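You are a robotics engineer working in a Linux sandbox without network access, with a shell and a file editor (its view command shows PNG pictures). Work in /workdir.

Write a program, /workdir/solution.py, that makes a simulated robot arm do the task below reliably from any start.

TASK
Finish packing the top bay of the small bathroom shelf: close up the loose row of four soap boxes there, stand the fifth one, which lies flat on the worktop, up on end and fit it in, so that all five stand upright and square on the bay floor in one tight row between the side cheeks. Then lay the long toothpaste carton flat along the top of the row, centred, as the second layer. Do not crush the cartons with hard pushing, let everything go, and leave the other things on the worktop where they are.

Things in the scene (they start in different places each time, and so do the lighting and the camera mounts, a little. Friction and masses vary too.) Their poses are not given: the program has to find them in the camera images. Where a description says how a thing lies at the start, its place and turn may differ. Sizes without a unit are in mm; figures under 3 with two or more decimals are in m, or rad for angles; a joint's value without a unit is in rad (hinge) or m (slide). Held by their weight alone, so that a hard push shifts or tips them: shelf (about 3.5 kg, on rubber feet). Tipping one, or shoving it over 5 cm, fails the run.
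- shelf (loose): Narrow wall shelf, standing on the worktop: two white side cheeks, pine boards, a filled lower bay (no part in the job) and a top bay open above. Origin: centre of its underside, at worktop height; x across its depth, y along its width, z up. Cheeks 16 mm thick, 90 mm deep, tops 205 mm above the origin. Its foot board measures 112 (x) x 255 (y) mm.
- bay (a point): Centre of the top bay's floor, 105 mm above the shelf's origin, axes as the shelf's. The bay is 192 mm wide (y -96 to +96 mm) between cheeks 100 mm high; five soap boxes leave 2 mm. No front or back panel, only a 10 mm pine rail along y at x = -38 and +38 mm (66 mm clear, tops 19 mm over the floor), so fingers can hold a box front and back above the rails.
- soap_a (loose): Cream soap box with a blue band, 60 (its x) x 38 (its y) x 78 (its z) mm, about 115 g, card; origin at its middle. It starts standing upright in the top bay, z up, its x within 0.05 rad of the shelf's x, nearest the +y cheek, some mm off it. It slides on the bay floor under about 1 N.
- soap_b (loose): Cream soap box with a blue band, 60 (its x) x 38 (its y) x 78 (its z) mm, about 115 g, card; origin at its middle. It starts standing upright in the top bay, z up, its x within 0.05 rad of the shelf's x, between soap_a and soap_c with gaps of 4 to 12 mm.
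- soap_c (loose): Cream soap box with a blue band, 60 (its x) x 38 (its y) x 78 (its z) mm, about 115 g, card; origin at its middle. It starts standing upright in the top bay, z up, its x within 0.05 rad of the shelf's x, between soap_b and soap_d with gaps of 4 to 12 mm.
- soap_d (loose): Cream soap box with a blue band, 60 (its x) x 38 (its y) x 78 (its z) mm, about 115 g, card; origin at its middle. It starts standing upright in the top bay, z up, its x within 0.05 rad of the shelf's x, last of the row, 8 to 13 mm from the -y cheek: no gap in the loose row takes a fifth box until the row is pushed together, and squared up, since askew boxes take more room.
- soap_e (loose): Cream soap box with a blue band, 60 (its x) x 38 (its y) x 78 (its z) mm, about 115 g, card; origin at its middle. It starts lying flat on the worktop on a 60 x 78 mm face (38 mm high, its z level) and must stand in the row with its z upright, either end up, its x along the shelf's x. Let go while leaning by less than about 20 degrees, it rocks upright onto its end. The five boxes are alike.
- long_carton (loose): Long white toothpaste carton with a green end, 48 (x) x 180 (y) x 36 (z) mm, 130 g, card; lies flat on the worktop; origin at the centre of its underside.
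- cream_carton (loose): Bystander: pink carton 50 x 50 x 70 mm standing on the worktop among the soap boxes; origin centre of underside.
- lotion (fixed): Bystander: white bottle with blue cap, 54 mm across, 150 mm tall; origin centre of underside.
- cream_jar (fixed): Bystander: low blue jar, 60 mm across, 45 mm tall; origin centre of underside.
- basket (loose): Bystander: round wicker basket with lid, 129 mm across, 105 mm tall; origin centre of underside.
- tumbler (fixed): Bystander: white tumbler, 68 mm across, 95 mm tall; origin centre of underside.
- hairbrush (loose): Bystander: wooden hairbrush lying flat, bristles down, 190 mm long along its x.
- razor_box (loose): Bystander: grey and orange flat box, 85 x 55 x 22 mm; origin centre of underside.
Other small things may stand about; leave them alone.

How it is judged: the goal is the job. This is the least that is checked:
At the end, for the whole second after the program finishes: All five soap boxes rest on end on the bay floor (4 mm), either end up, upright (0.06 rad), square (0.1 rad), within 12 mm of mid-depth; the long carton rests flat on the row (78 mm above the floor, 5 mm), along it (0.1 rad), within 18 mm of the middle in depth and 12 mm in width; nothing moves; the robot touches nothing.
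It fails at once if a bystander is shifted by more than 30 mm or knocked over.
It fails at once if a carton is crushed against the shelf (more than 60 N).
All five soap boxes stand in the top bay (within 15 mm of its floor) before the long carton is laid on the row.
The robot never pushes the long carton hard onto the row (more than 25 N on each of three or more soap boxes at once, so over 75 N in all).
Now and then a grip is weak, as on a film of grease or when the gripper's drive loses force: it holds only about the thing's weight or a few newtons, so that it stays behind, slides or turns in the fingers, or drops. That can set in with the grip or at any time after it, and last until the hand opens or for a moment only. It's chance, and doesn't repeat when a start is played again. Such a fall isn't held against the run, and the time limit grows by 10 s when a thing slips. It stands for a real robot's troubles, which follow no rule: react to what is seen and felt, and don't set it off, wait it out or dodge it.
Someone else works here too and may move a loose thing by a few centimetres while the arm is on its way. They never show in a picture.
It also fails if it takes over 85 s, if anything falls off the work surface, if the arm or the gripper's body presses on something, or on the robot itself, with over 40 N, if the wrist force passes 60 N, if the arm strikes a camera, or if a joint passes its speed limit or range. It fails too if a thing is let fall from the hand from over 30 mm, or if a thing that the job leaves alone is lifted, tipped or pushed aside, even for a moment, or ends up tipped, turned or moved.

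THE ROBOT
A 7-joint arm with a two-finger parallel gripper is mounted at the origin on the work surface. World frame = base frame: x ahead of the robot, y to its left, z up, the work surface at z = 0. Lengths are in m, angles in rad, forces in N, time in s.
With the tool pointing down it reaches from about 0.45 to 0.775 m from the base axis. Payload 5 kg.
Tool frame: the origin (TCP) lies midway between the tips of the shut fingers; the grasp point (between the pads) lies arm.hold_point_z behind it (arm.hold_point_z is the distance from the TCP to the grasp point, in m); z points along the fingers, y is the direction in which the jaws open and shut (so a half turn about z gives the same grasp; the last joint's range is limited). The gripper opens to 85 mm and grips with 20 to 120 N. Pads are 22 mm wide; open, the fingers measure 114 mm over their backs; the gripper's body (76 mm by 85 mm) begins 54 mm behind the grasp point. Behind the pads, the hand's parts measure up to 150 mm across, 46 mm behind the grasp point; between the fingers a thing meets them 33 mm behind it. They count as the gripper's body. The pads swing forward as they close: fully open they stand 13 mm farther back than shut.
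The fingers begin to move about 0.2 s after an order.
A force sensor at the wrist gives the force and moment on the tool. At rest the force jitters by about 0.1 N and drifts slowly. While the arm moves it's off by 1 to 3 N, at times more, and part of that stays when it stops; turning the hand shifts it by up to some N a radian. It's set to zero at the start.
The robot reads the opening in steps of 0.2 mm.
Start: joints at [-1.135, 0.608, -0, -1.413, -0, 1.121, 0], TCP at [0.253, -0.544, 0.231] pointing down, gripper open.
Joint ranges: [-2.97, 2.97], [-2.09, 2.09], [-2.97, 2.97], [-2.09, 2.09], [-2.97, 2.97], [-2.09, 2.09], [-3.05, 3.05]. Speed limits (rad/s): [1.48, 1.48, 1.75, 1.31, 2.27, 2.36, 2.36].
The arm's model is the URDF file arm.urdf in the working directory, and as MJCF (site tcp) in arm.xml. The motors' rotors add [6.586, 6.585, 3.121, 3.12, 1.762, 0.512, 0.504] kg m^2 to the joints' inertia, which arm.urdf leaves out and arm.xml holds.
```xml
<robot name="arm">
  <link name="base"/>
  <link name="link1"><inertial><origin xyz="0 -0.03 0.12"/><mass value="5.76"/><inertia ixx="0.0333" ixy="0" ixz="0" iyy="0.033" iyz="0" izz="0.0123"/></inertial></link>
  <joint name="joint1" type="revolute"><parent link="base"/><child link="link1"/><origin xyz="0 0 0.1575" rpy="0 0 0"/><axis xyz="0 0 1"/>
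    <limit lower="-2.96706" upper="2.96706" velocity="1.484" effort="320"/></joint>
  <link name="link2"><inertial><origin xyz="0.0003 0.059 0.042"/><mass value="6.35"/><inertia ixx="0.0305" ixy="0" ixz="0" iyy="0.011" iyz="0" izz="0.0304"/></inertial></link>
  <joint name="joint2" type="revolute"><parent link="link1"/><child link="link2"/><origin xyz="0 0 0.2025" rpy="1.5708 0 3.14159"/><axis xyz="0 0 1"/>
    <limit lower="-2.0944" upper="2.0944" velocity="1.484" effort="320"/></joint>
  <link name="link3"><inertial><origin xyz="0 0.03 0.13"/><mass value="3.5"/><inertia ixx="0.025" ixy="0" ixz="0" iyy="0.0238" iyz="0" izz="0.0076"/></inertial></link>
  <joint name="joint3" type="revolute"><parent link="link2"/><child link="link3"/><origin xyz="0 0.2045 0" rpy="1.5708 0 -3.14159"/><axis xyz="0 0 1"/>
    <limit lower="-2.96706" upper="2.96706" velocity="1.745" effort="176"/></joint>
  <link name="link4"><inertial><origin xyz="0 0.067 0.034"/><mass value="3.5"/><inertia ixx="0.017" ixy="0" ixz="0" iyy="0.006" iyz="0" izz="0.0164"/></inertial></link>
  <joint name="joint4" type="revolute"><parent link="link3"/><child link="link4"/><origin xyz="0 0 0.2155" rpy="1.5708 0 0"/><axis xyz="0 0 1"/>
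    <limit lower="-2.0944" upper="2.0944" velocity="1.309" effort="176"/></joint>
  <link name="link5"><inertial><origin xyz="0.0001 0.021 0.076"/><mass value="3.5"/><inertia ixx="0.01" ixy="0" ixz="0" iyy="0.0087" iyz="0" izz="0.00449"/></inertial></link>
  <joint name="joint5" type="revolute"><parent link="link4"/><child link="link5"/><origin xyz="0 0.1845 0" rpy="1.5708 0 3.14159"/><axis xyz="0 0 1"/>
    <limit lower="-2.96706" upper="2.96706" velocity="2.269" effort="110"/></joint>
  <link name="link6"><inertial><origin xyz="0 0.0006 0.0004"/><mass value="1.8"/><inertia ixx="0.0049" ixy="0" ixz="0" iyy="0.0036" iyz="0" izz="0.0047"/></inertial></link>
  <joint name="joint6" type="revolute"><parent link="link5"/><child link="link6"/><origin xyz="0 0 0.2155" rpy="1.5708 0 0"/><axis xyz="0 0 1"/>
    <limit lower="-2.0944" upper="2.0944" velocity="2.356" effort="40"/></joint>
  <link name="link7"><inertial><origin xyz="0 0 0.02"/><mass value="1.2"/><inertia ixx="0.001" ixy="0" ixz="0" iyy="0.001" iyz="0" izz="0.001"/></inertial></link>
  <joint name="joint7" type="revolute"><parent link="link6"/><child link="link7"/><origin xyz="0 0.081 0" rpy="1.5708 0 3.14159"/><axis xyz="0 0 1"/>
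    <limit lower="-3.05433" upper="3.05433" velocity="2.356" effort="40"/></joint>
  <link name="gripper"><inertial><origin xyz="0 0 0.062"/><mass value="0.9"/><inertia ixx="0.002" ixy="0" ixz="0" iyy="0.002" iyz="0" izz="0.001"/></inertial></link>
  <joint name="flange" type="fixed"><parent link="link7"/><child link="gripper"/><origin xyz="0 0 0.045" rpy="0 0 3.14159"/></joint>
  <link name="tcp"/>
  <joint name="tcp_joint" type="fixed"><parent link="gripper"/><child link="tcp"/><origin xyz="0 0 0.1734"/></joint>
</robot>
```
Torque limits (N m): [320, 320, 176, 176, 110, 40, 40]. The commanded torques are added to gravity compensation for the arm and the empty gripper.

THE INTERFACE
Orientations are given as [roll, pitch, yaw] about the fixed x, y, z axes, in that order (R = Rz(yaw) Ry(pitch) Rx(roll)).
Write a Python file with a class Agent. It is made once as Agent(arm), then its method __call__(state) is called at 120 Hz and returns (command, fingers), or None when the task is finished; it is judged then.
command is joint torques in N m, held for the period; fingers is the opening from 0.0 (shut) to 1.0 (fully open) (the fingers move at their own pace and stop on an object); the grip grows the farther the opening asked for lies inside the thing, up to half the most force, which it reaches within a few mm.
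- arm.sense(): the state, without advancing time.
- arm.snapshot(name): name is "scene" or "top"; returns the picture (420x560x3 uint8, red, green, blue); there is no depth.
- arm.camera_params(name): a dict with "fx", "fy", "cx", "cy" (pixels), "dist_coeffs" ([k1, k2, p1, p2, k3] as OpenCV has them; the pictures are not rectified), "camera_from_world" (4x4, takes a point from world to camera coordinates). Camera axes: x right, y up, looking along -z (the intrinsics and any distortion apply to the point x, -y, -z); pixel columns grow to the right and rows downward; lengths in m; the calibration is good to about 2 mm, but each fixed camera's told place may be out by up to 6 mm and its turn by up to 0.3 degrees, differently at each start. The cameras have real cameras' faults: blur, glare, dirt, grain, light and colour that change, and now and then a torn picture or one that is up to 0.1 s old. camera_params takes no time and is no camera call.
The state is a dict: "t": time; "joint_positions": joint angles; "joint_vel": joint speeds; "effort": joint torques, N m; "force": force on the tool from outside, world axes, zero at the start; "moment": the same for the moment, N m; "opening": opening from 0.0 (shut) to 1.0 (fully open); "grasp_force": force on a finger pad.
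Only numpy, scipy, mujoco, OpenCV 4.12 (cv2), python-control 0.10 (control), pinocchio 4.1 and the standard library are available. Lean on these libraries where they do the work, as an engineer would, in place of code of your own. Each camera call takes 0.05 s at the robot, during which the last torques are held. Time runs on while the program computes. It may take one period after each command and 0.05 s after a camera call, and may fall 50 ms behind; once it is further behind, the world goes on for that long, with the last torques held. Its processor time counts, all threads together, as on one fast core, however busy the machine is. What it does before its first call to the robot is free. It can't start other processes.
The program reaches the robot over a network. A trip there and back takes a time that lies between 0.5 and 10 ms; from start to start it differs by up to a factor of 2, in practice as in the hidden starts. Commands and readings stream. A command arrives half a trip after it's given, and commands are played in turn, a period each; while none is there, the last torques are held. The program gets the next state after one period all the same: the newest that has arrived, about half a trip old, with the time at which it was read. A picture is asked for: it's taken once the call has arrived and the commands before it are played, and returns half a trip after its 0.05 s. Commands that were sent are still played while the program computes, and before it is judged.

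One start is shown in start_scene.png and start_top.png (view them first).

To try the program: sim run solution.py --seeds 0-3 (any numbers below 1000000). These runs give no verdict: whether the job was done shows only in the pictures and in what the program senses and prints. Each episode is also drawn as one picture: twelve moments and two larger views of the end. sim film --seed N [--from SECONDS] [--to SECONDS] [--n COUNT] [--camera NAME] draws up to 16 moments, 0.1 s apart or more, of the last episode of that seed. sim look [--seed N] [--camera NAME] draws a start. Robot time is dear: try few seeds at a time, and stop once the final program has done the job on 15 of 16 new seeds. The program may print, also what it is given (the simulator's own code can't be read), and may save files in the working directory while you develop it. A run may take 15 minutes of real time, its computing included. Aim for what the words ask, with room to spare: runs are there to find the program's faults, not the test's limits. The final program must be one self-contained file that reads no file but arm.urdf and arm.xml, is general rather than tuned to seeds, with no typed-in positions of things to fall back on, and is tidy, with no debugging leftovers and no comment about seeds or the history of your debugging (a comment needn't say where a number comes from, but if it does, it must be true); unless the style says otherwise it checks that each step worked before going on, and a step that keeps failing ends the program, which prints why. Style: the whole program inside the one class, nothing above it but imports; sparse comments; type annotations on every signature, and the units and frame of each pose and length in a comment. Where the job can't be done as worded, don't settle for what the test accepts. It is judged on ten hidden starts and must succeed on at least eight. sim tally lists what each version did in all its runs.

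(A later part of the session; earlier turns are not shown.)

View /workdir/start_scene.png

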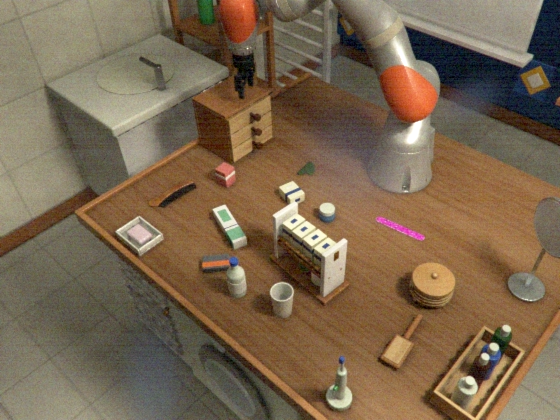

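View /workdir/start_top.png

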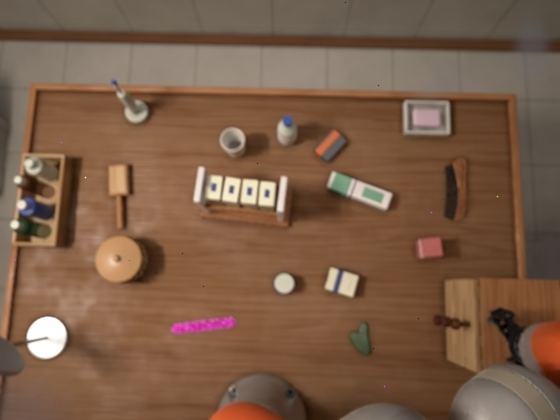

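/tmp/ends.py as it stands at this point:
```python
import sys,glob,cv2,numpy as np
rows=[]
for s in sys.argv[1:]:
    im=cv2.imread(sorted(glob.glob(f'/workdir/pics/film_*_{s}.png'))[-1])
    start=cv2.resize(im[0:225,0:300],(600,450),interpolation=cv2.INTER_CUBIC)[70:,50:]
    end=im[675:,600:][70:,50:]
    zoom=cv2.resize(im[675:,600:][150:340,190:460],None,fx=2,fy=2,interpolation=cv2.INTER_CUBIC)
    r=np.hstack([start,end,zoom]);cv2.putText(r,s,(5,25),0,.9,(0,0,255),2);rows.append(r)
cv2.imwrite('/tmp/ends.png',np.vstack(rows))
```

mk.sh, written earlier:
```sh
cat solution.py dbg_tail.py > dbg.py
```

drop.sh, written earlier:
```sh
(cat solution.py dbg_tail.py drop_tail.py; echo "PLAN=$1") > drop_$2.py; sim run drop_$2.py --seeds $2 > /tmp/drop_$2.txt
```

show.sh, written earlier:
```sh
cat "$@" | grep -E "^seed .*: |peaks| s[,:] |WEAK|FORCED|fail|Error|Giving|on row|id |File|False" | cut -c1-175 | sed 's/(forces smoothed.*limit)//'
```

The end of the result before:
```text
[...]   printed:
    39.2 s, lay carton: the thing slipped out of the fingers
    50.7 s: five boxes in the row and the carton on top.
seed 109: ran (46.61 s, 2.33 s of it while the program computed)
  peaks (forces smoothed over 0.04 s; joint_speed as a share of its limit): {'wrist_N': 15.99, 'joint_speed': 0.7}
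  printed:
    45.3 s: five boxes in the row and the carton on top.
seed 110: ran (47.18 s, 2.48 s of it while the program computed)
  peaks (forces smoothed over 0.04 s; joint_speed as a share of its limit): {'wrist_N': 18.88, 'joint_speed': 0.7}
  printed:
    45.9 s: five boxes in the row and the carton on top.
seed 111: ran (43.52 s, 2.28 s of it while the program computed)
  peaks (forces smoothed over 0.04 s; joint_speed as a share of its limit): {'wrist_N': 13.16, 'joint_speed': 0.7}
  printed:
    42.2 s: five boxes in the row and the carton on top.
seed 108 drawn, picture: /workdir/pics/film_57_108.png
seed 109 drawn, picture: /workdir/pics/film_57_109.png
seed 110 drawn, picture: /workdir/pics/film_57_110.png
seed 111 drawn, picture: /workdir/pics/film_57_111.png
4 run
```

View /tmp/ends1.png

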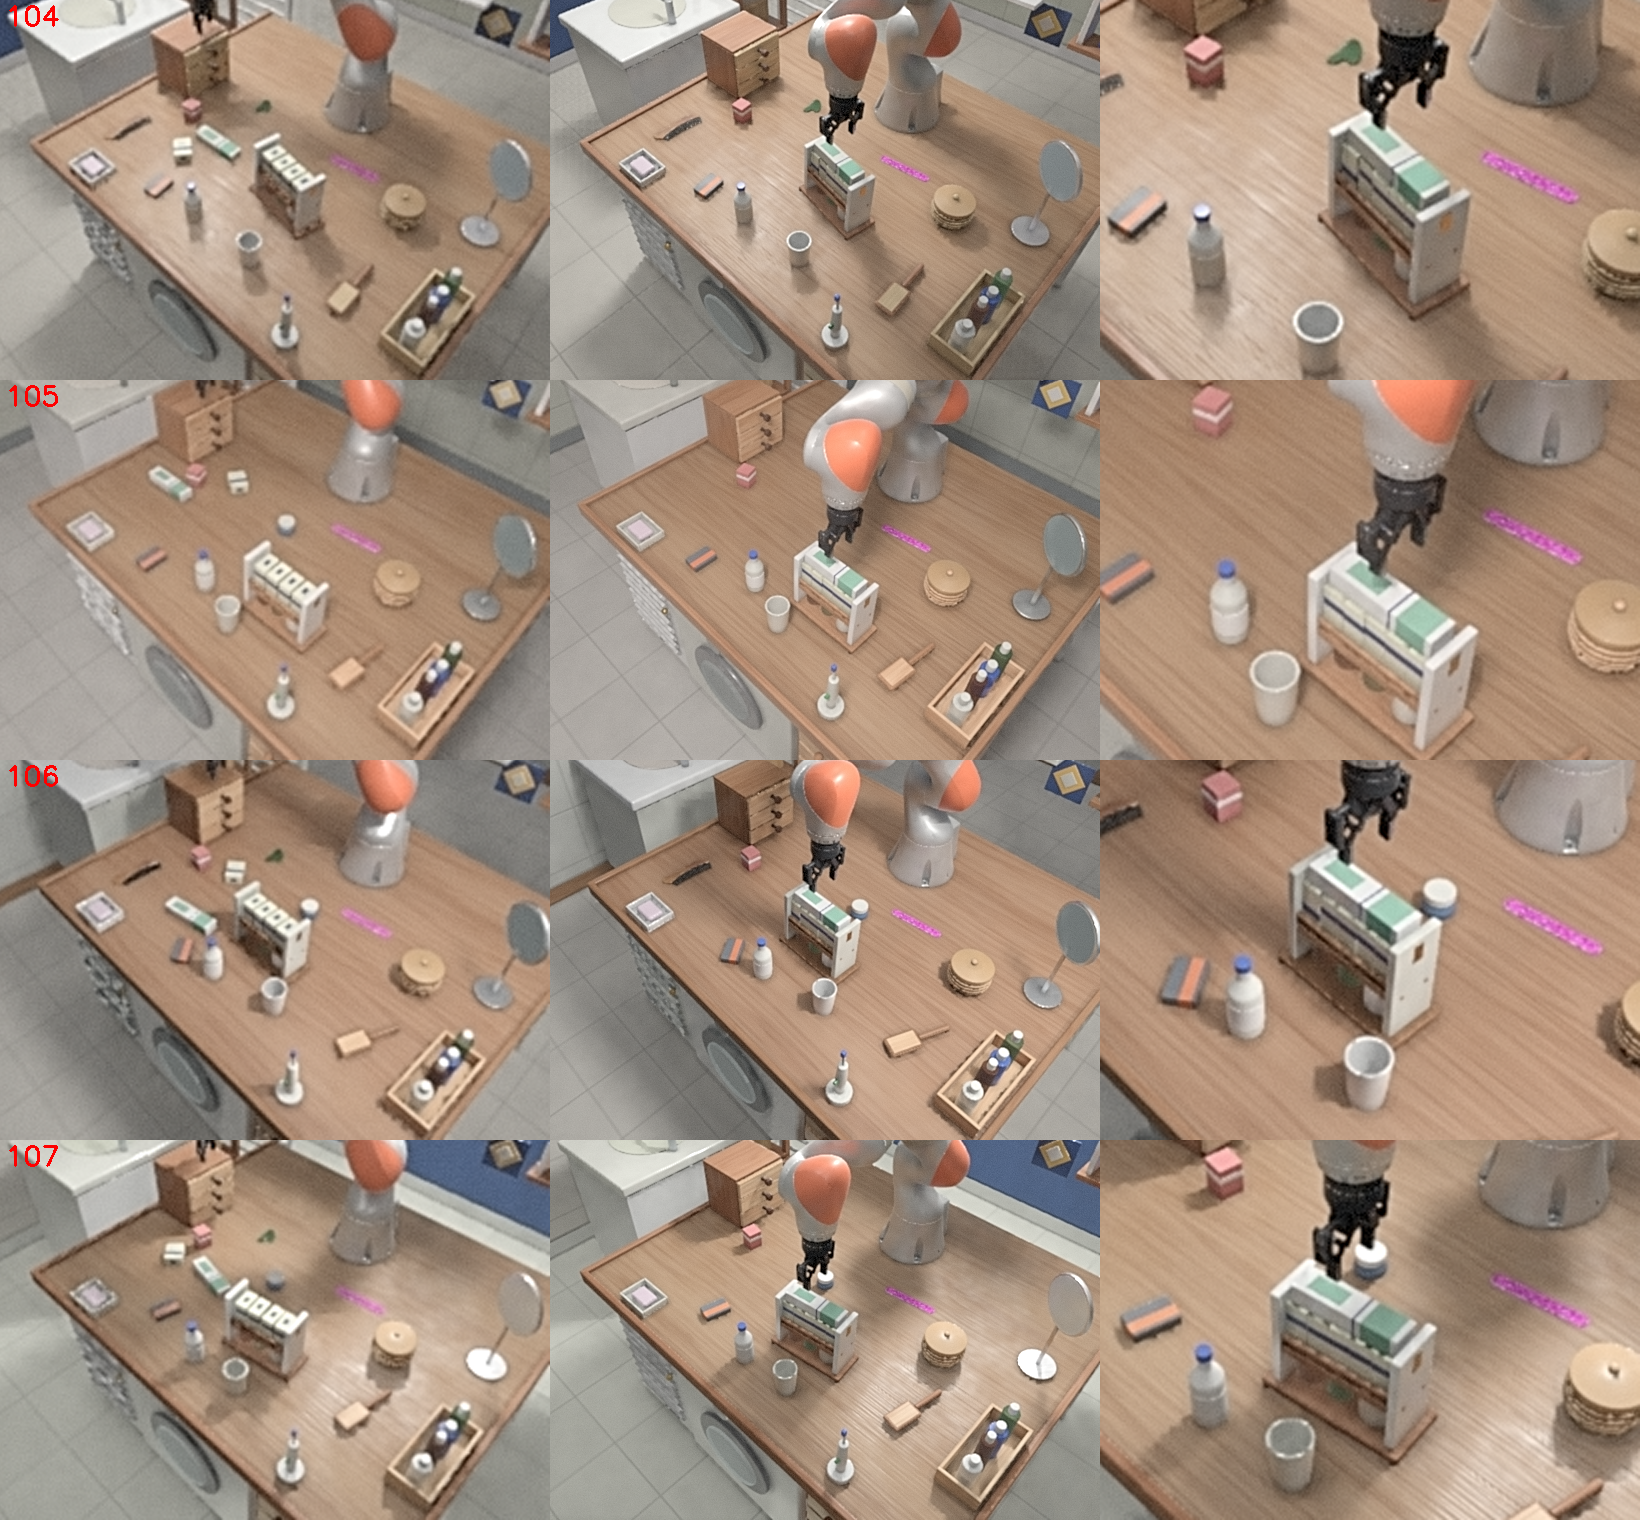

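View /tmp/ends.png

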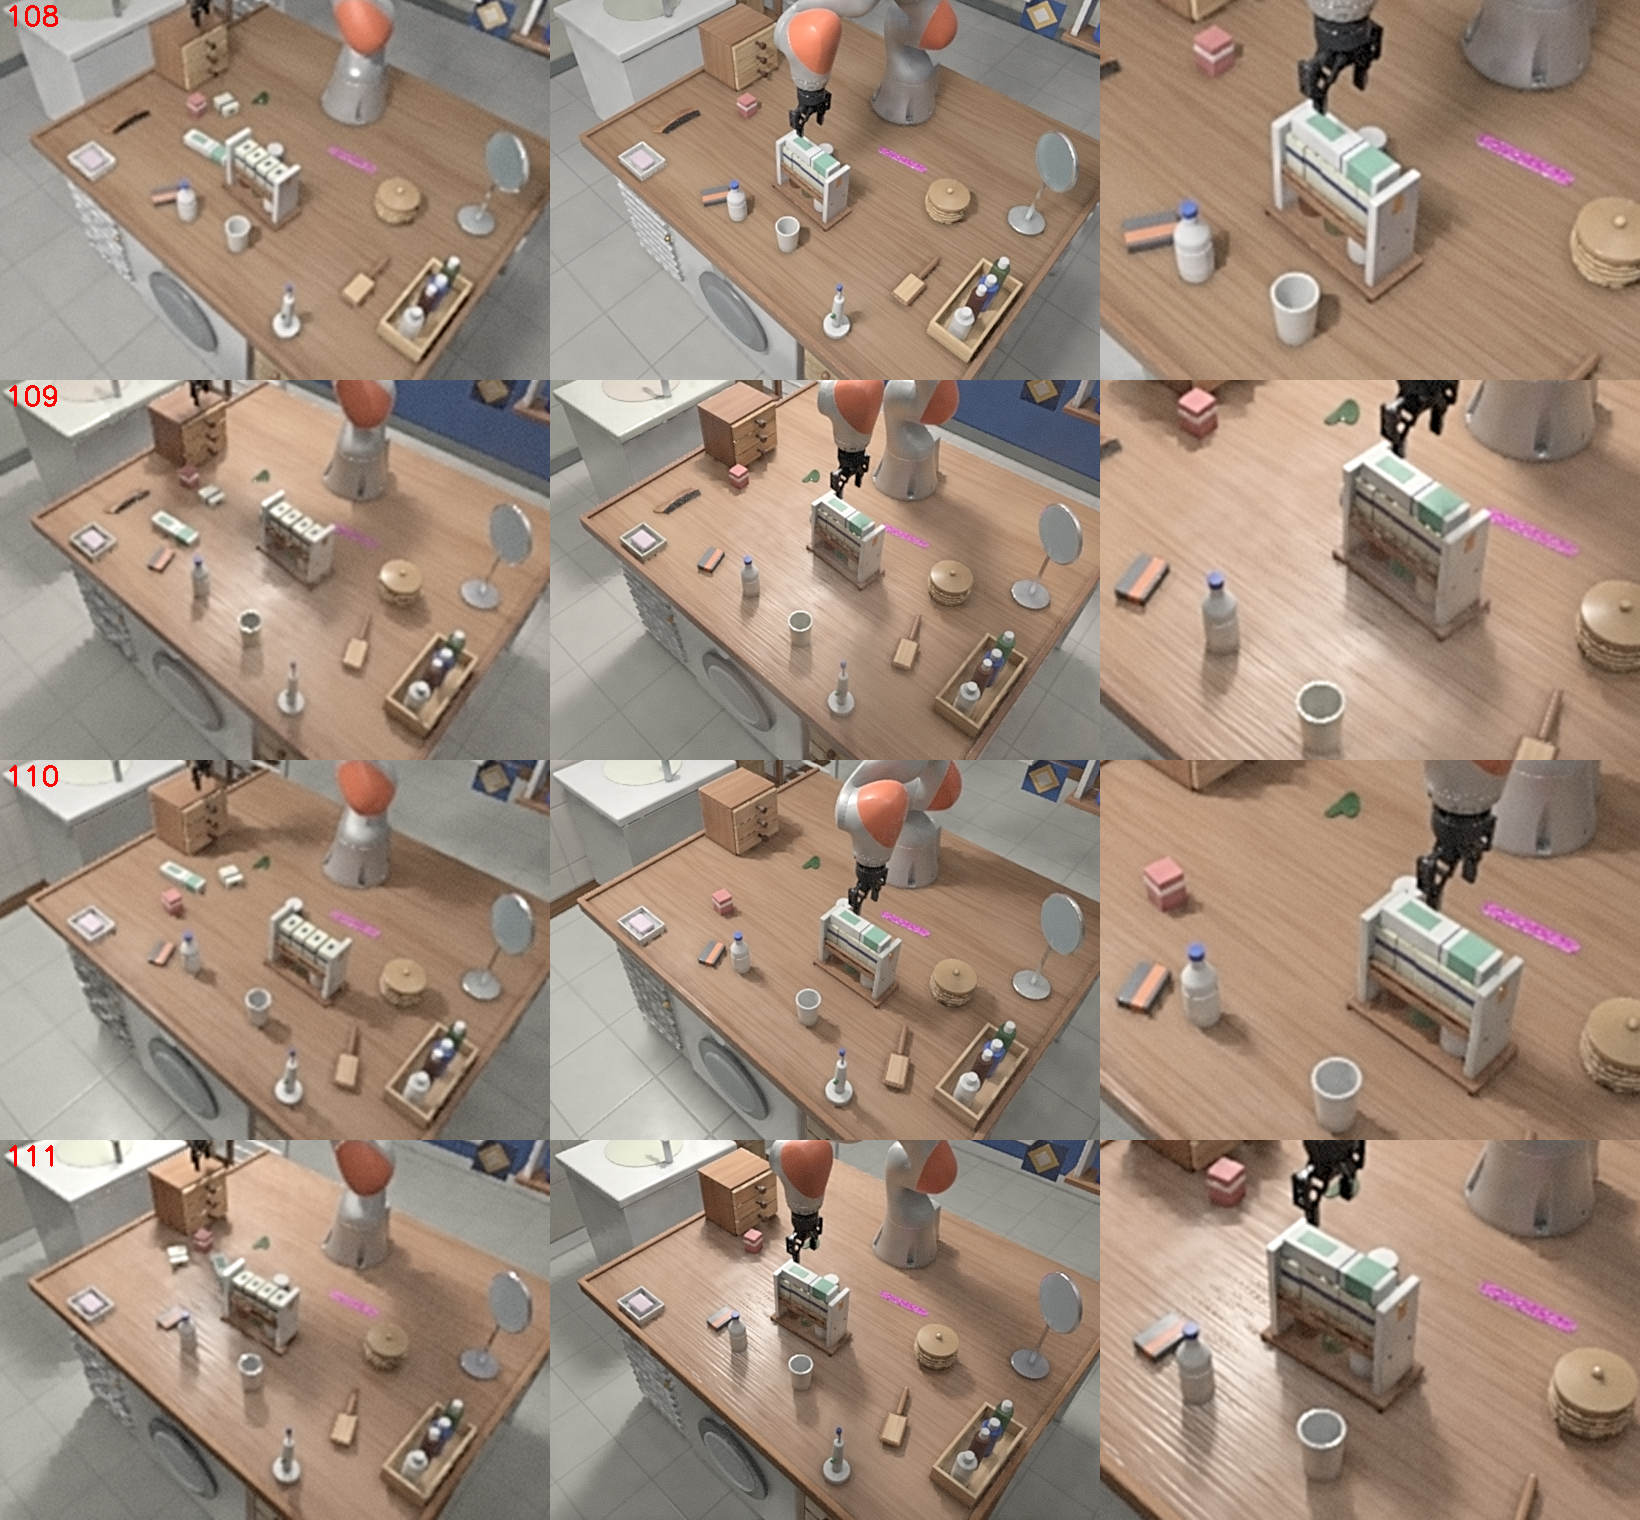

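```bash
cd /workdir && sim film --seed 108 --from 37.5 --to 43 --n 12 --camera scene; sim run solution.py --seeds 112-115 2>&1 | tail -40;python3 /tmp/ends.py 112 113 114 115; cp $(ls -t pics/part_*_108.png | head -1) /tmp/f.png
```

View /tmp/f.png

View /tmp/ends.png

```text
picture: /workdir/pics/part_3_108.png
seed 112: ran (45.38 s, 1.98 s of it while the program computed)
  peaks (forces smoothed over 0.04 s; joint_speed as a share of its limit): {'wrist_N': 13.17, 'joint_speed': 0.7}
  printed:
    44.1 s: five boxes in the row and the carton on top.
seed 113: ran (47.03 s, 2.28 s of it while the program computed)
  peaks (forces smoothed over 0.04 s; joint_speed as a share of its limit): {'wrist_N': 14.01, 'joint_speed': 0.7}
  printed:
    45.7 s: five boxes in the row and the carton on top.
seed 114: ran (45.55 s, 2.27 s of it while the program computed)
  peaks (forces smoothed over 0.04 s; joint_speed as a share of its limit): {'wrist_N': 16.39, 'joint_speed': 0.7}
  printed:
    44.2 s: five boxes in the row and the carton on top.
seed 115: ran (46.6 s, 2.02 s of it while the program computed)
  peaks (forces smoothed over 0.04 s; joint_speed as a share of its limit): {'wrist_N': 15.22, 'joint_speed': 0.7}
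  printed:
    45.3 s: five boxes in the row and the carton on top.
seed 112 drawn, picture: /workdir/pics/film_61_112.png
seed 113 drawn, picture: /workdir/pics/film_61_113.png
seed 114 drawn, picture: /workdir/pics/film_61_114.png
seed 115 drawn, picture: /workdir/pics/film_61_115.png
4 run
```

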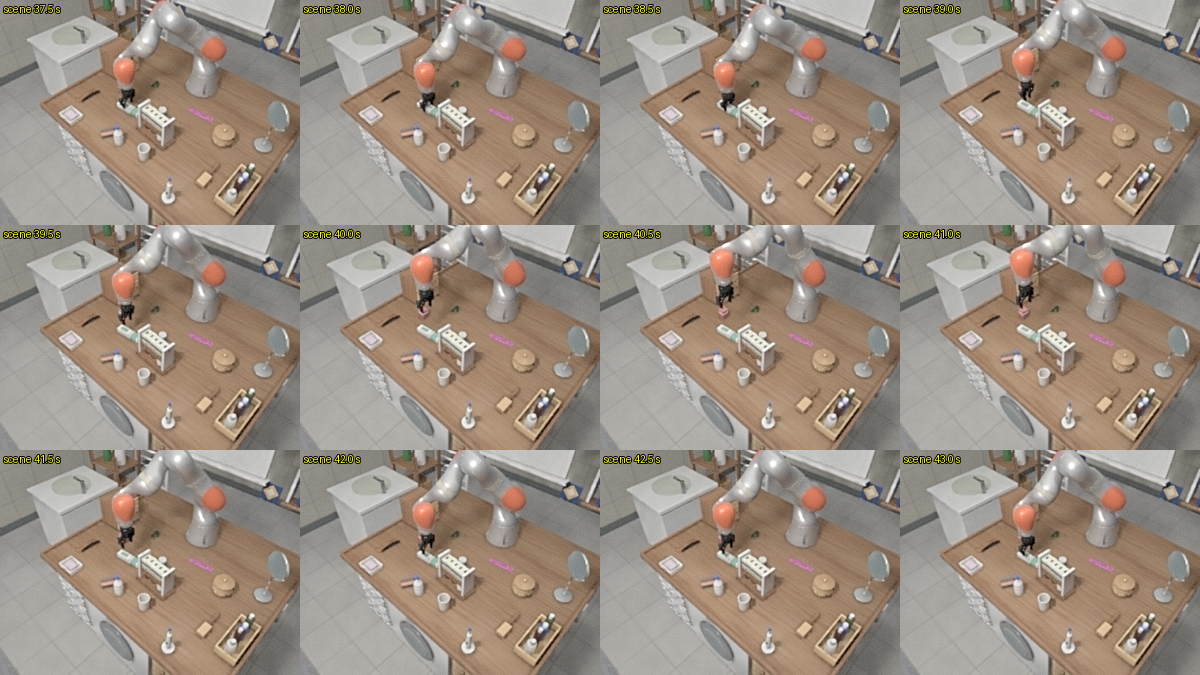

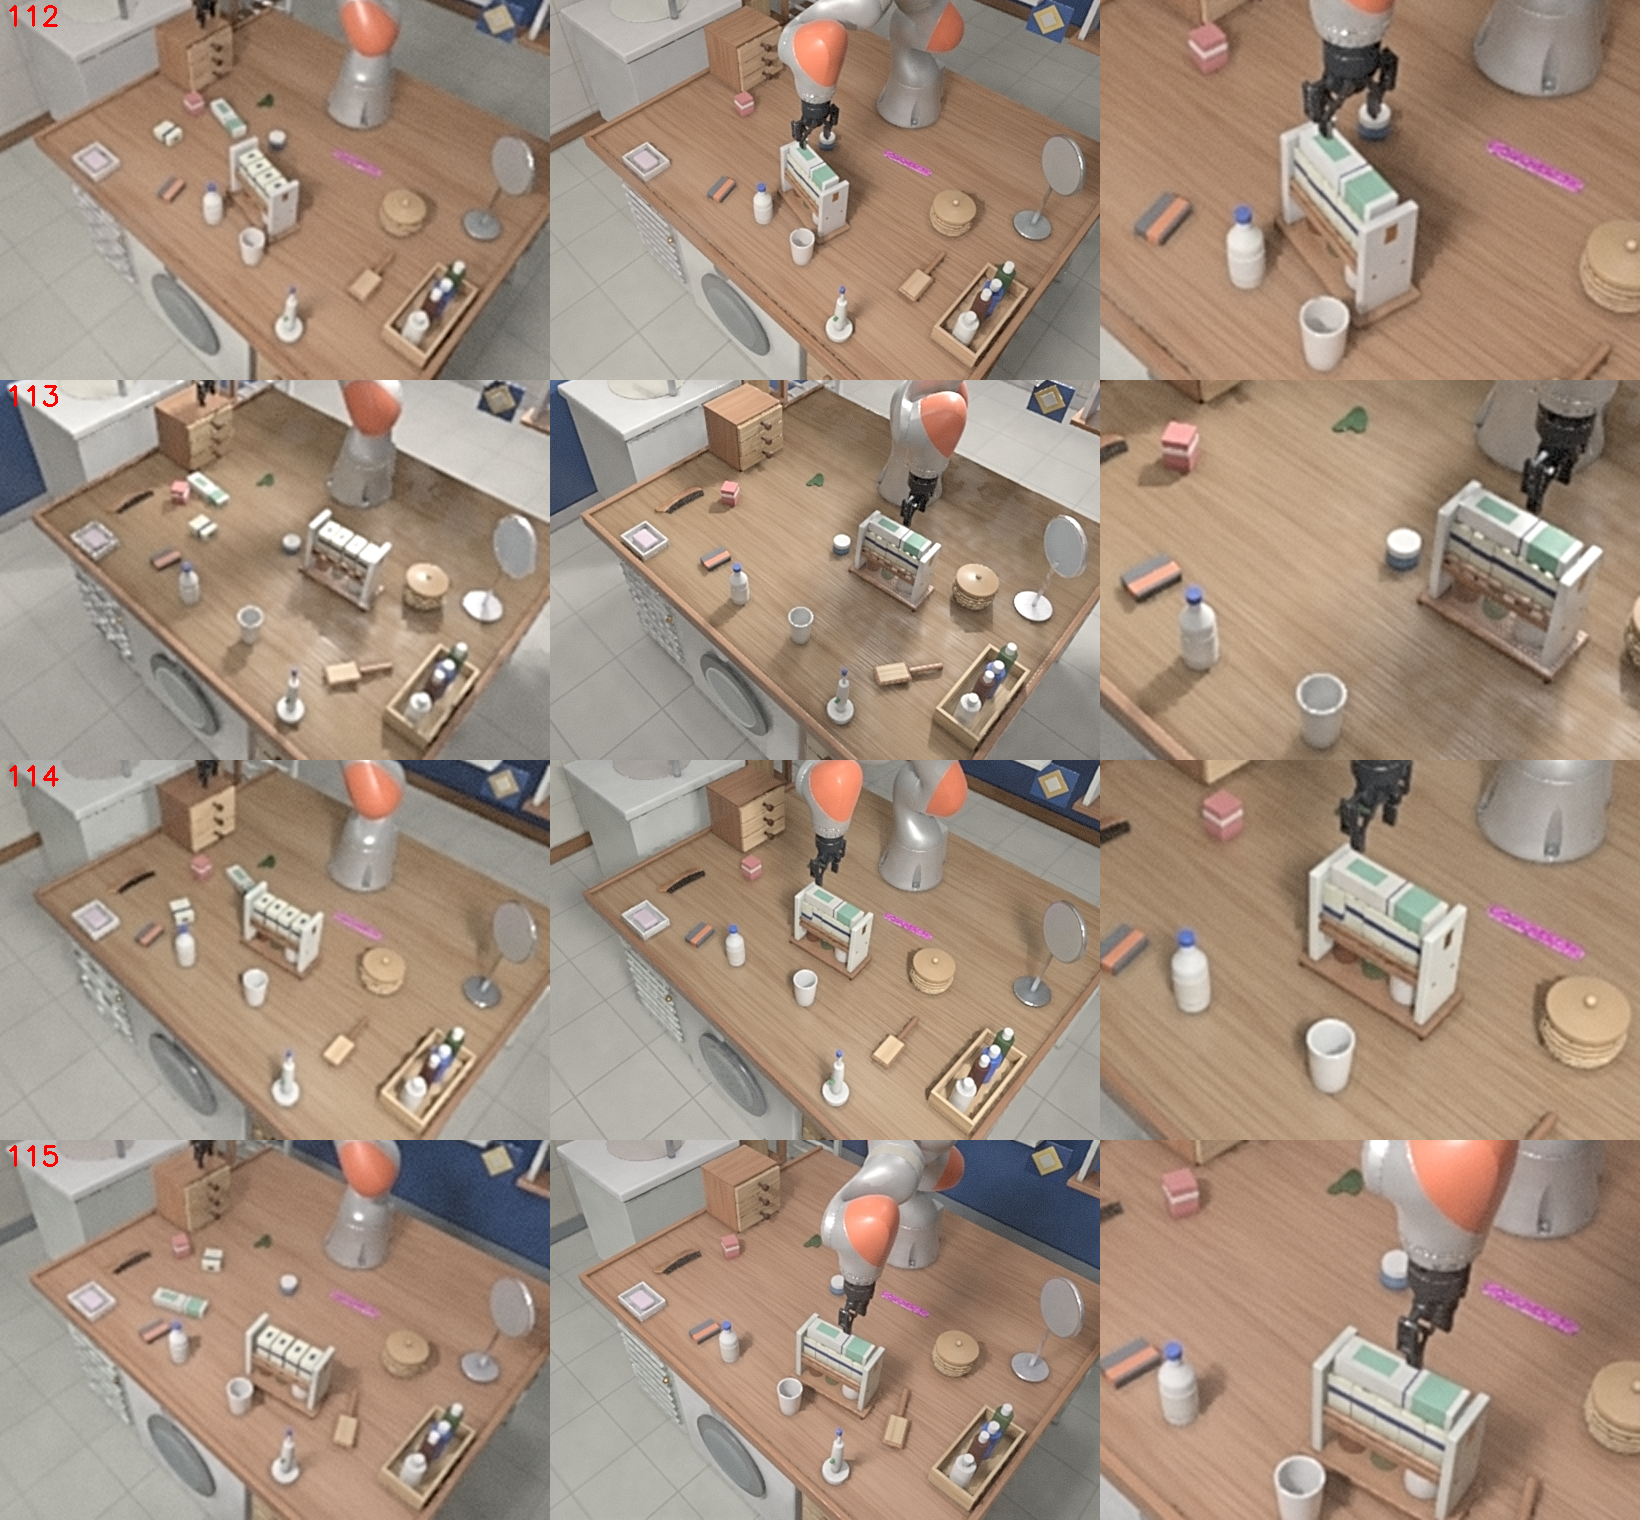

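```bash
cd /workdir && sim run solution.py --seeds 116-119 2>&1 | tail -40;python3 /tmp/ends.py 116 117 118 119
```

View /tmp/ends.png

```text
seed 116: ran (43.81 s, 2.13 s of it while the program computed)
  peaks (forces smoothed over 0.04 s; joint_speed as a share of its limit): {'wrist_N': 17.37, 'joint_speed': 0.7}
  printed:
    42.5 s: five boxes in the row and the carton on top.
seed 117: ran (62.56 s, 2.33 s of it while the program computed)
  peaks (forces smoothed over 0.04 s; joint_speed as a share of its limit): {'wrist_N': 17.74, 'joint_speed': 0.7}; upsets: ['soap_e was moved 29 mm at 13.0 s']
  printed:
    35.3 s, fit box in: the box did not feel the cheek
    61.3 s: five boxes in the row and the carton on top.
seed 118: ran (74.98 s, 6.58 s of it while the program computed)
  peaks (forces smoothed over 0.04 s; joint_speed as a share of its limit): {'wrist_N': 12.62, 'joint_speed': 0.7}; upsets: ['soap_e was moved 15 mm at 3.8 s']
  printed:
    32.6 s, fit box in: the box did not feel the cheek
    68.1 s, lay carton: the carton is not seen centred on the row
    73.7 s: five boxes in the row and the carton on top.
seed 119: ran (55.02 s, 2.62 s of it while the program computed)
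  peaks (forces smoothed over 0.04 s; joint_speed as a share of its limit): {'wrist_N': 19.21, 'joint_speed': 0.7}; upsets: ['soap_e was moved 27 mm at 19.6 s']
  printed:
    11.2 s, close row: the row is not tight yet
    53.7 s: five boxes in the row and the carton on top.
seed 116 drawn, picture: /workdir/pics/film_65_116.png
seed 117 drawn, picture: /workdir/pics/film_65_117.png
seed 118 drawn, picture: /workdir/pics/film_65_118.png
seed 119 drawn, picture: /workdir/pics/film_65_119.png
4 run
```

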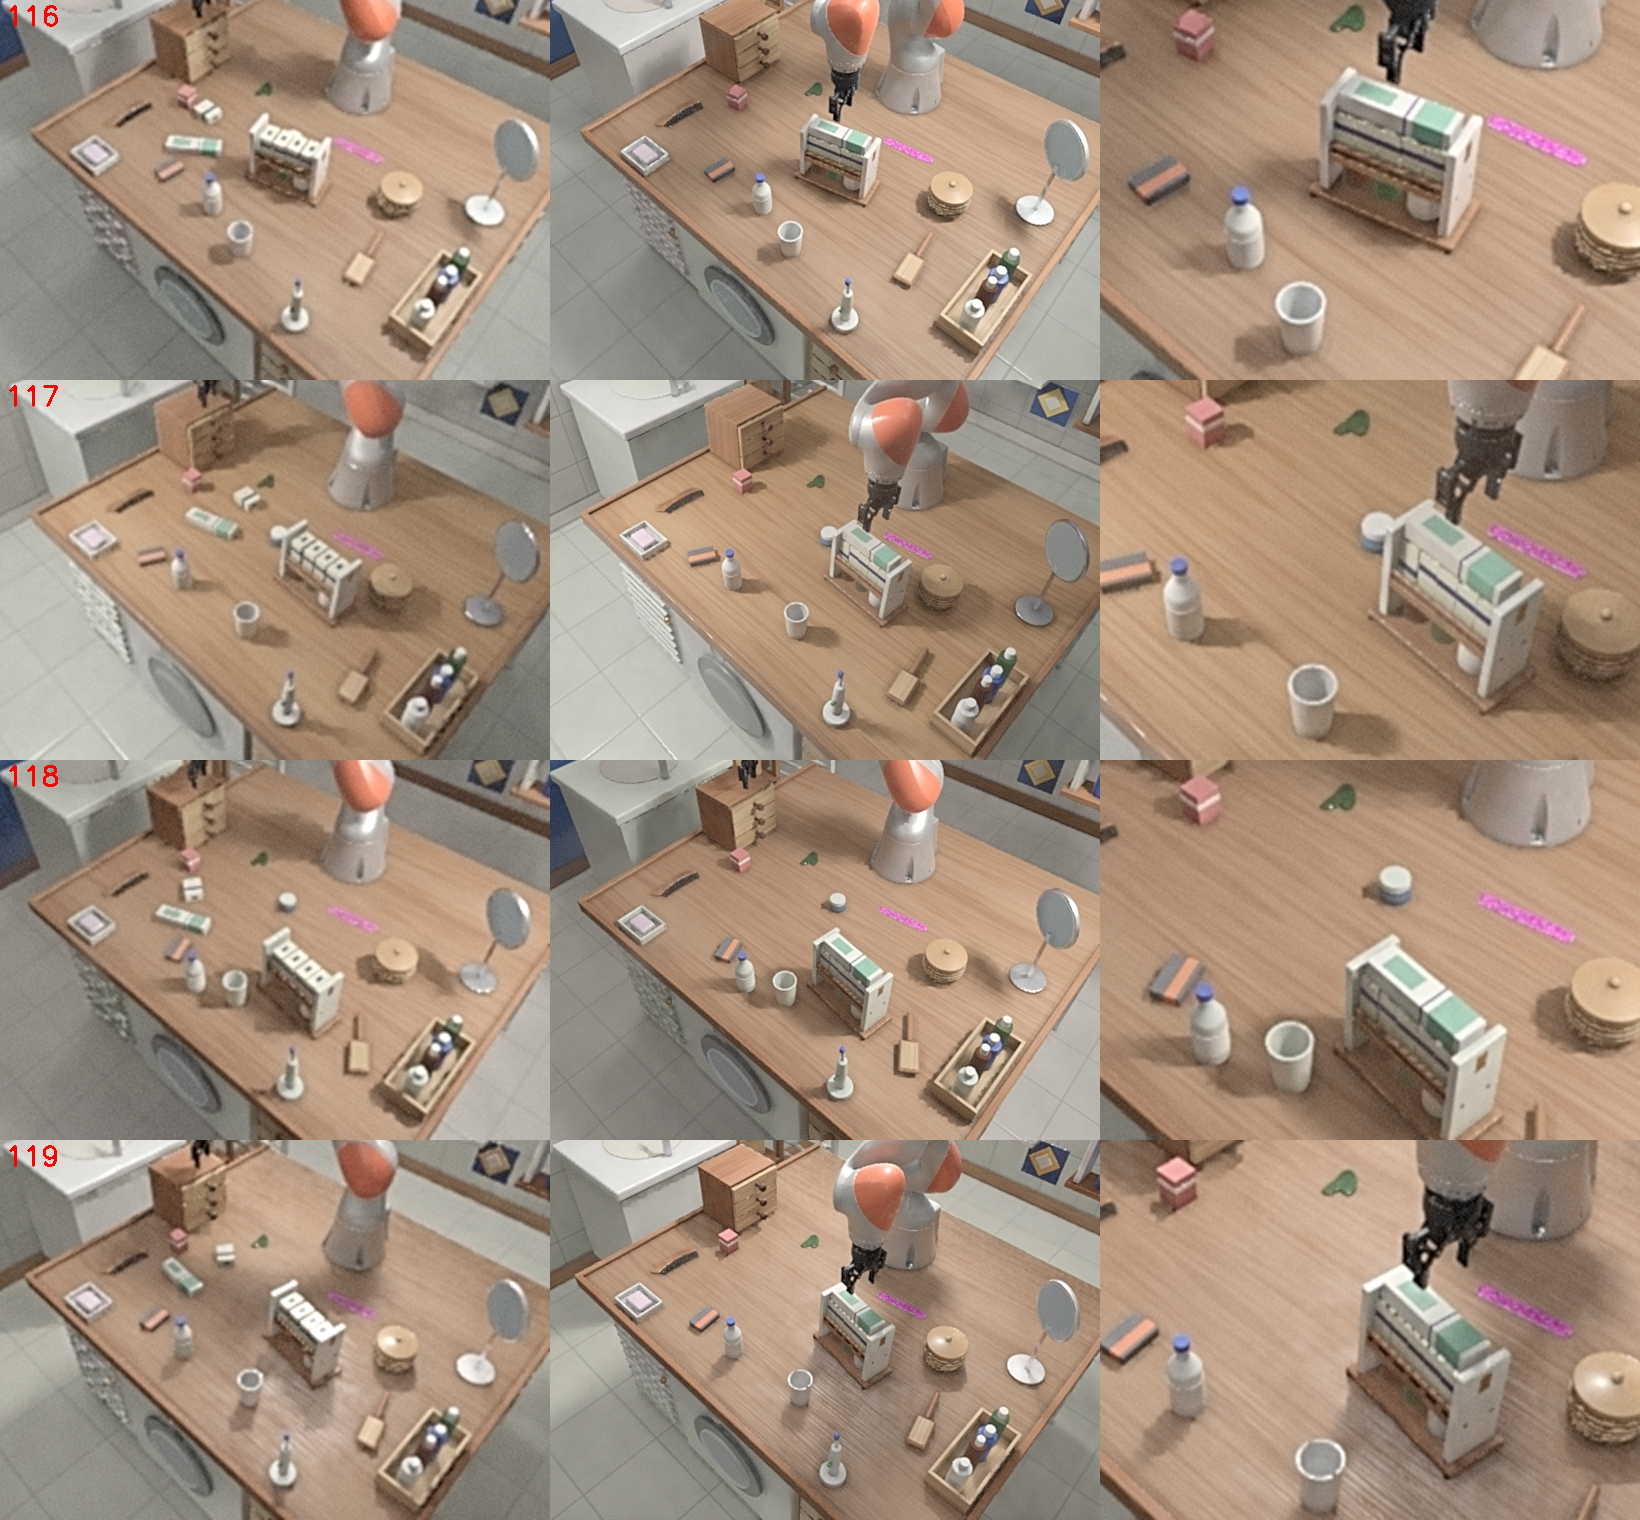

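```bash
cd /workdir && sim film --seed 118 --from 29 --to 59 --n 16 --camera scene; sim film --seed 117 --from 31 --to 46 --n 16 --camera scene; for s in 117 118; do python3 - $s <<'EOF'
import sys,glob,cv2,numpy as np,os
s=sys.argv[1];im=cv2.imread(max(glob.glob(f'/workdir/pics/part_*_{s}.png'),key=os.path.getmtime));print(im.shape)
h,w=im.shape[0]//4,im.shape[1]//4
T=[]
for i in range(4):
    r=[]
    for j in range(4):
        t=im[i*h:(i+1)*h,j*w:(j+1)*w];z=cv2.resize(t[int(.3*h):int(.8*h),int(.36*w):int(.8*w)],(400,340),interpolation=cv2.INTER_CUBIC);z[:16,:90]=t[:16,:90];r.append(z)
    T.append(np.hstack(r))
cv2.imwrite(f'/tmp/z{s}.png',np.vstack(T))
EOF
done
```

View /tmp/z118.png

View /tmp/z117.png

```text
picture: /workdir/pics/part_4_118.png
picture: /workdir/pics/part_5_117.png
(900, 1200, 3)
(900, 1200, 3)
```

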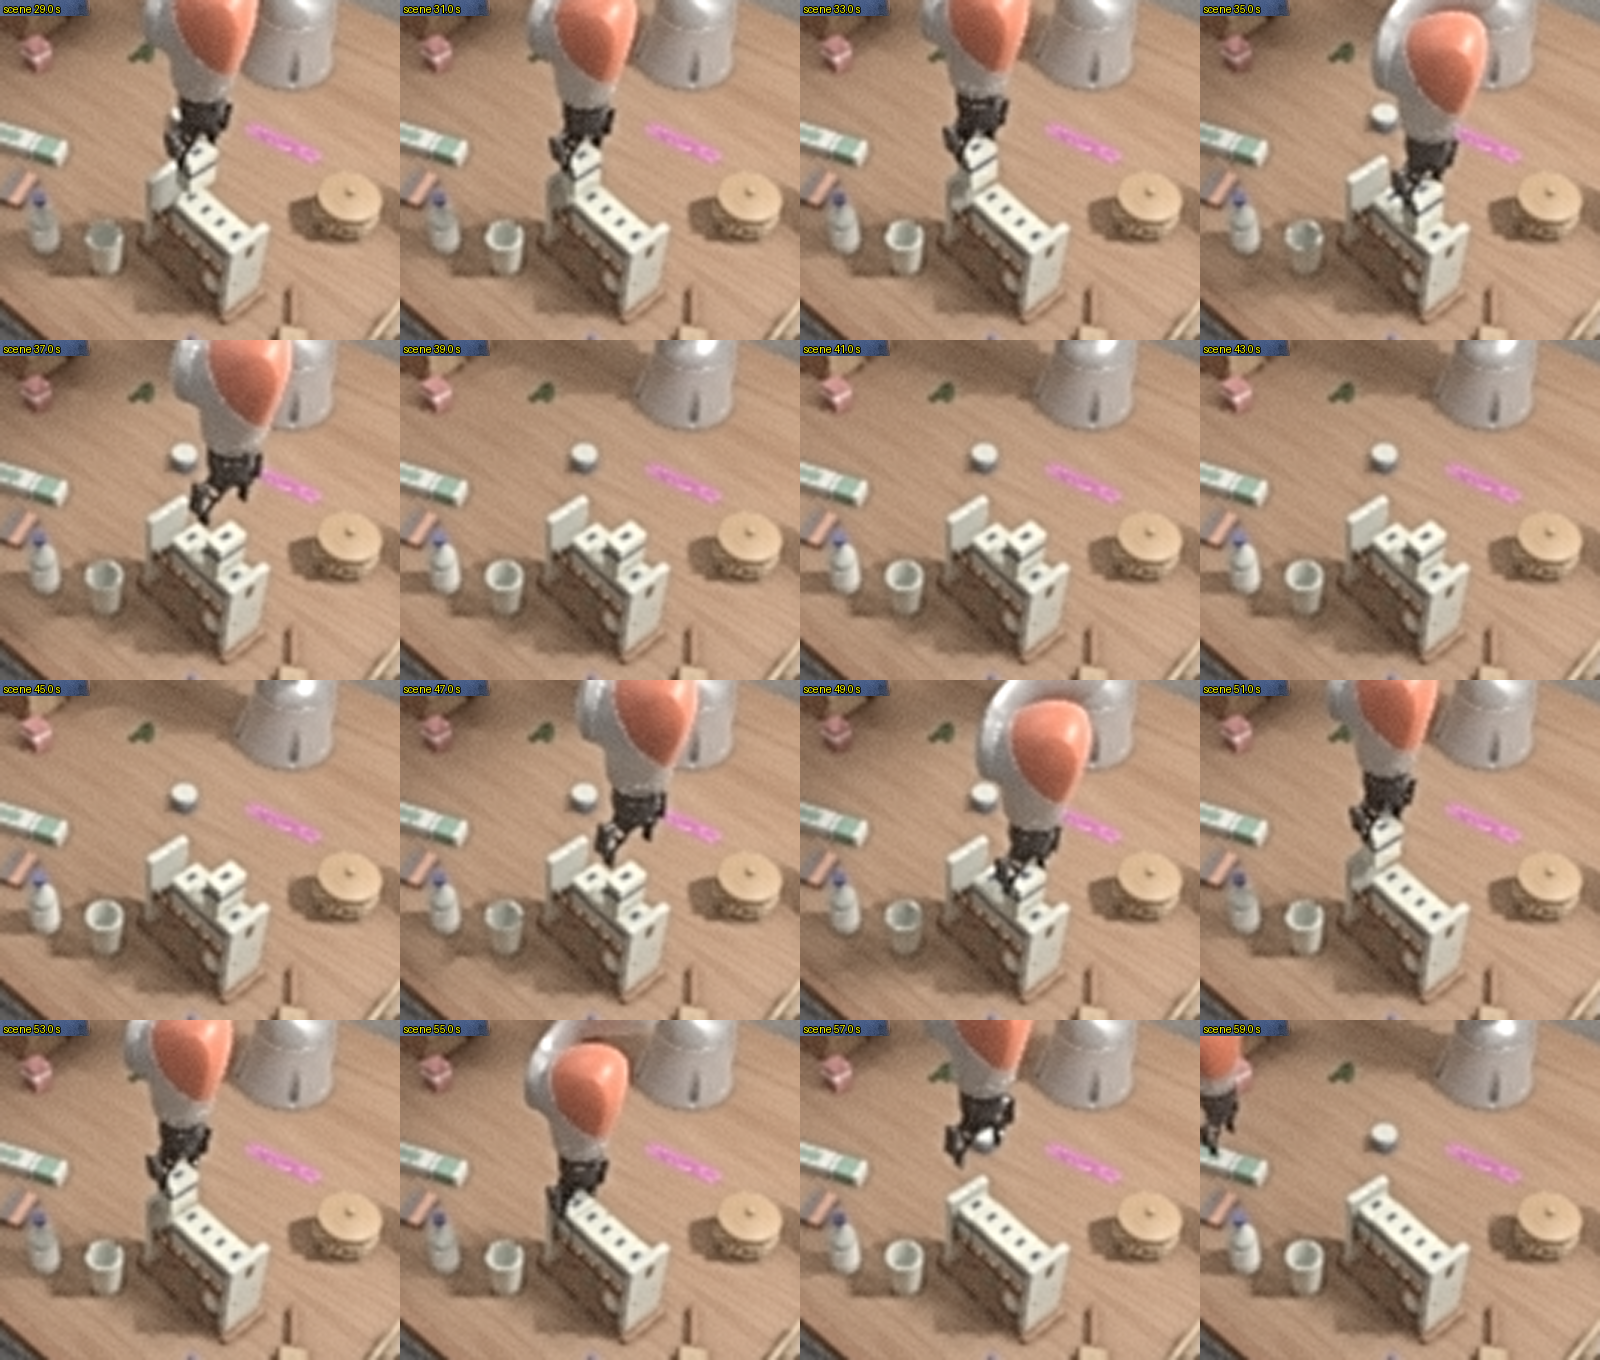

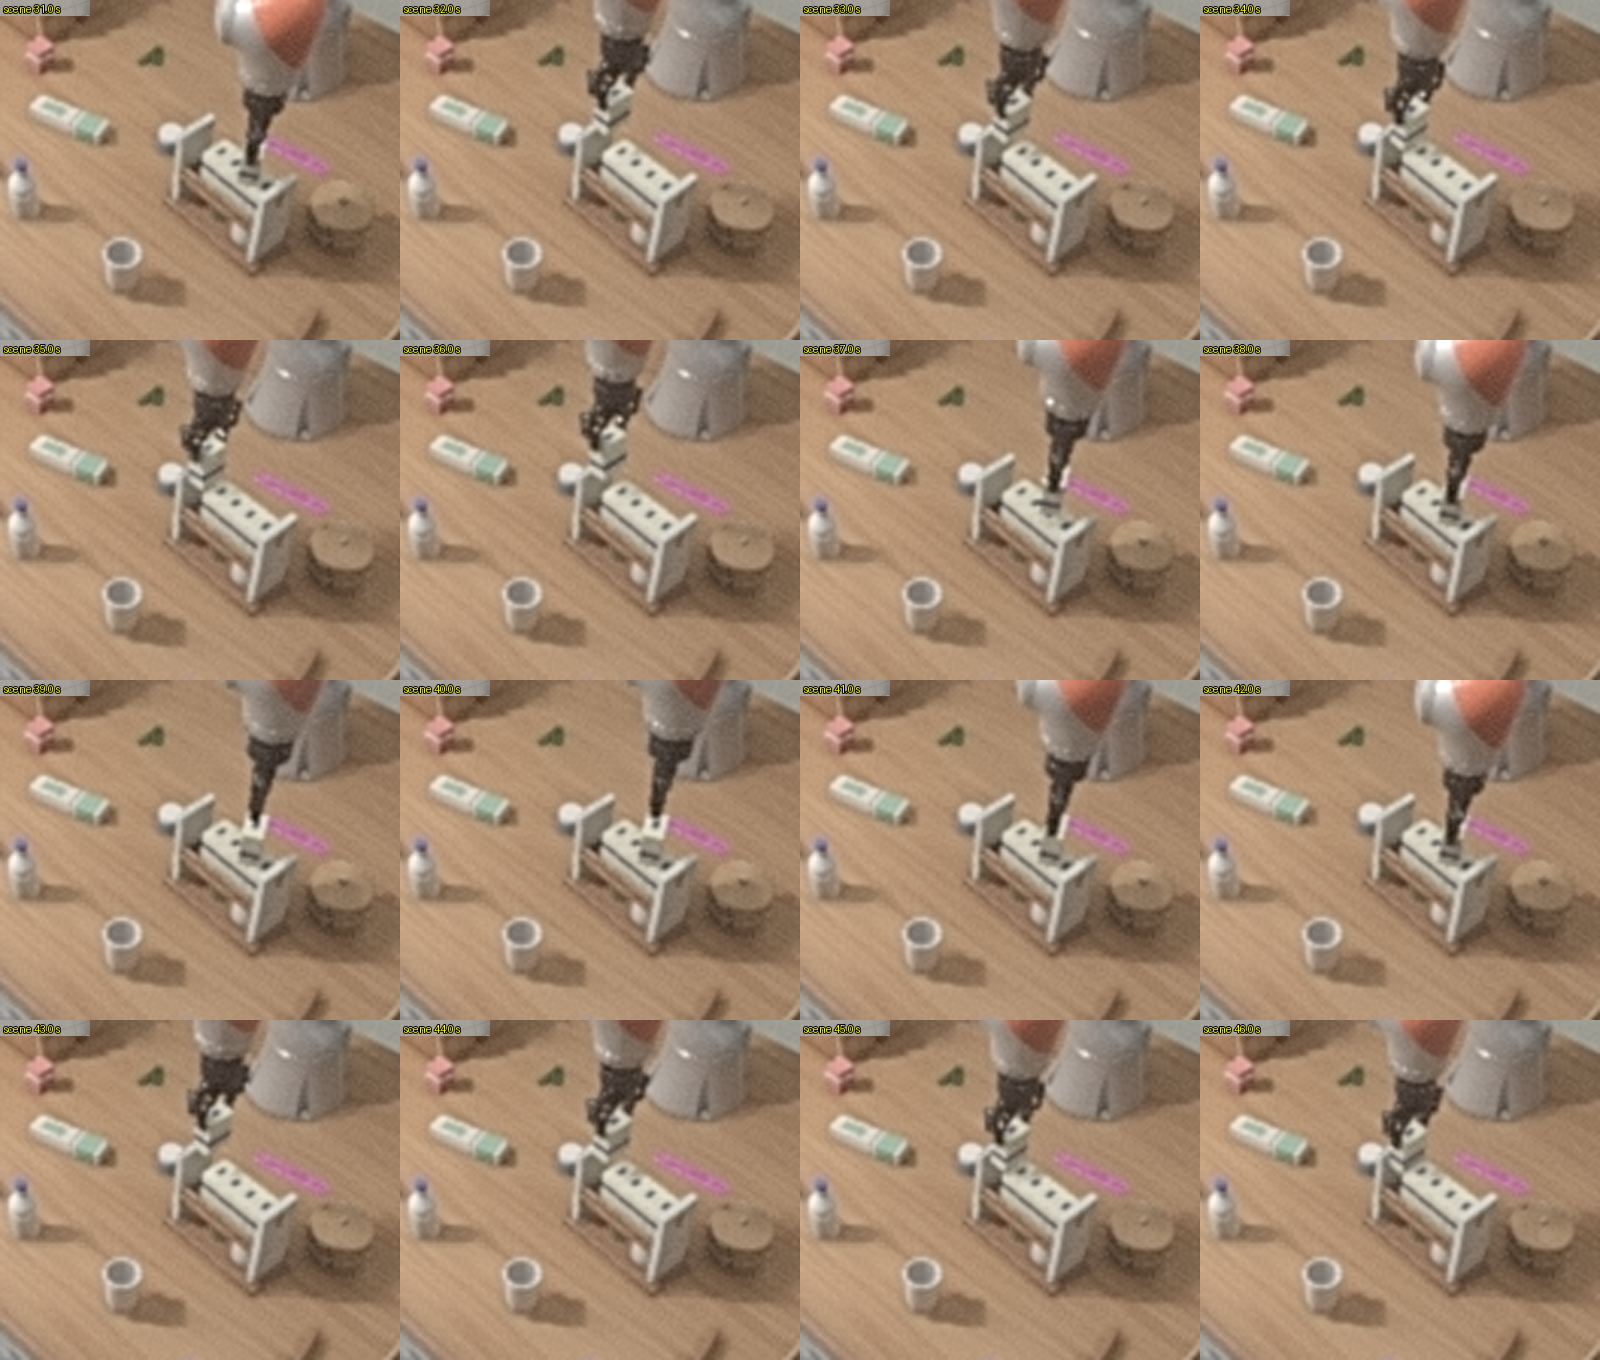

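```bash
cd /workdir && mkdir -p /tmp/dev && mv data dbg.py dbg_tail.py drop.sh drop_*.py mk.sh show.sh probe.py probe2.py /tmp/dev/; rm -rf __pycache__; ls; md5sum solution.py; grep -n "open(\|seed\|debug\|buildModel" solution.py | grep -v "_open("; sim tally | tail -60
```

```text
arm.urdf
arm.xml
pics
solution.py
start_scene.png
start_top.png
b17fb7ea04173620bc69a57c038b20e7  solution.py
54:        self.model = pin.buildModelFromUrdf("arm.urdf")
versions 1-9: 25 runs
version 10, drop_11.py: 1 runs, on seeds 11; peak wrist force 13 N, highest fall 0 mm, largest shift of a thing to be left alone 0 mm
version 11, drop_8.py: 1 runs, on seeds 8; peak wrist force 17 N, highest fall 134 mm, largest shift of a thing to be left alone 0 mm
version 12, drop_10.py: 1 runs, on seeds 10; peak wrist force 13 N, highest fall 5 mm, largest shift of a thing to be left alone 0 mm
version 13, drop_3.py: 1 runs, on seeds 3; peak wrist force 13 N, highest fall 27 mm, largest shift of a thing to be left alone 0 mm
version 14, dbg.py: 4 runs, on seeds 0-1,8,11; peak wrist force 18 N, highest fall 0 mm, largest shift of a thing to be left alone 0 mm
version 15, dbg.py: 8 runs, on seeds 12-19; peak wrist force 67 N, highest fall 0 mm, largest shift of a thing to be left alone 0 mm
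version 16, drop_14.py: 1 runs, on seeds 14; peak wrist force 17 N, highest fall 0 mm, largest shift of a thing to be left alone 0 mm
version 17, drop_3.py: 1 runs, on seeds 3; peak wrist force 14 N, highest fall 224 mm, largest shift of a thing to be left alone 0 mm
version 18, drop_10.py: 1 runs, on seeds 10; peak wrist force 15 N, highest fall 85 mm, largest shift of a thing to be left alone 0 mm
version 19, drop_17.py: 1 runs, on seeds 17; peak wrist force 15 N, highest fall 4 mm, largest shift of a thing to be left alone 0 mm
version 20, solution.py: 4 runs, on seeds 100-103; peak wrist force 17 N, highest fall 0 mm, largest shift of a thing to be left alone 0 mm
version 21, solution.py as it stands: 16 runs, on seeds 104-119; peak wrist force 20 N, highest fall 2 mm, largest shift of a thing to be left alone 0 mm
```

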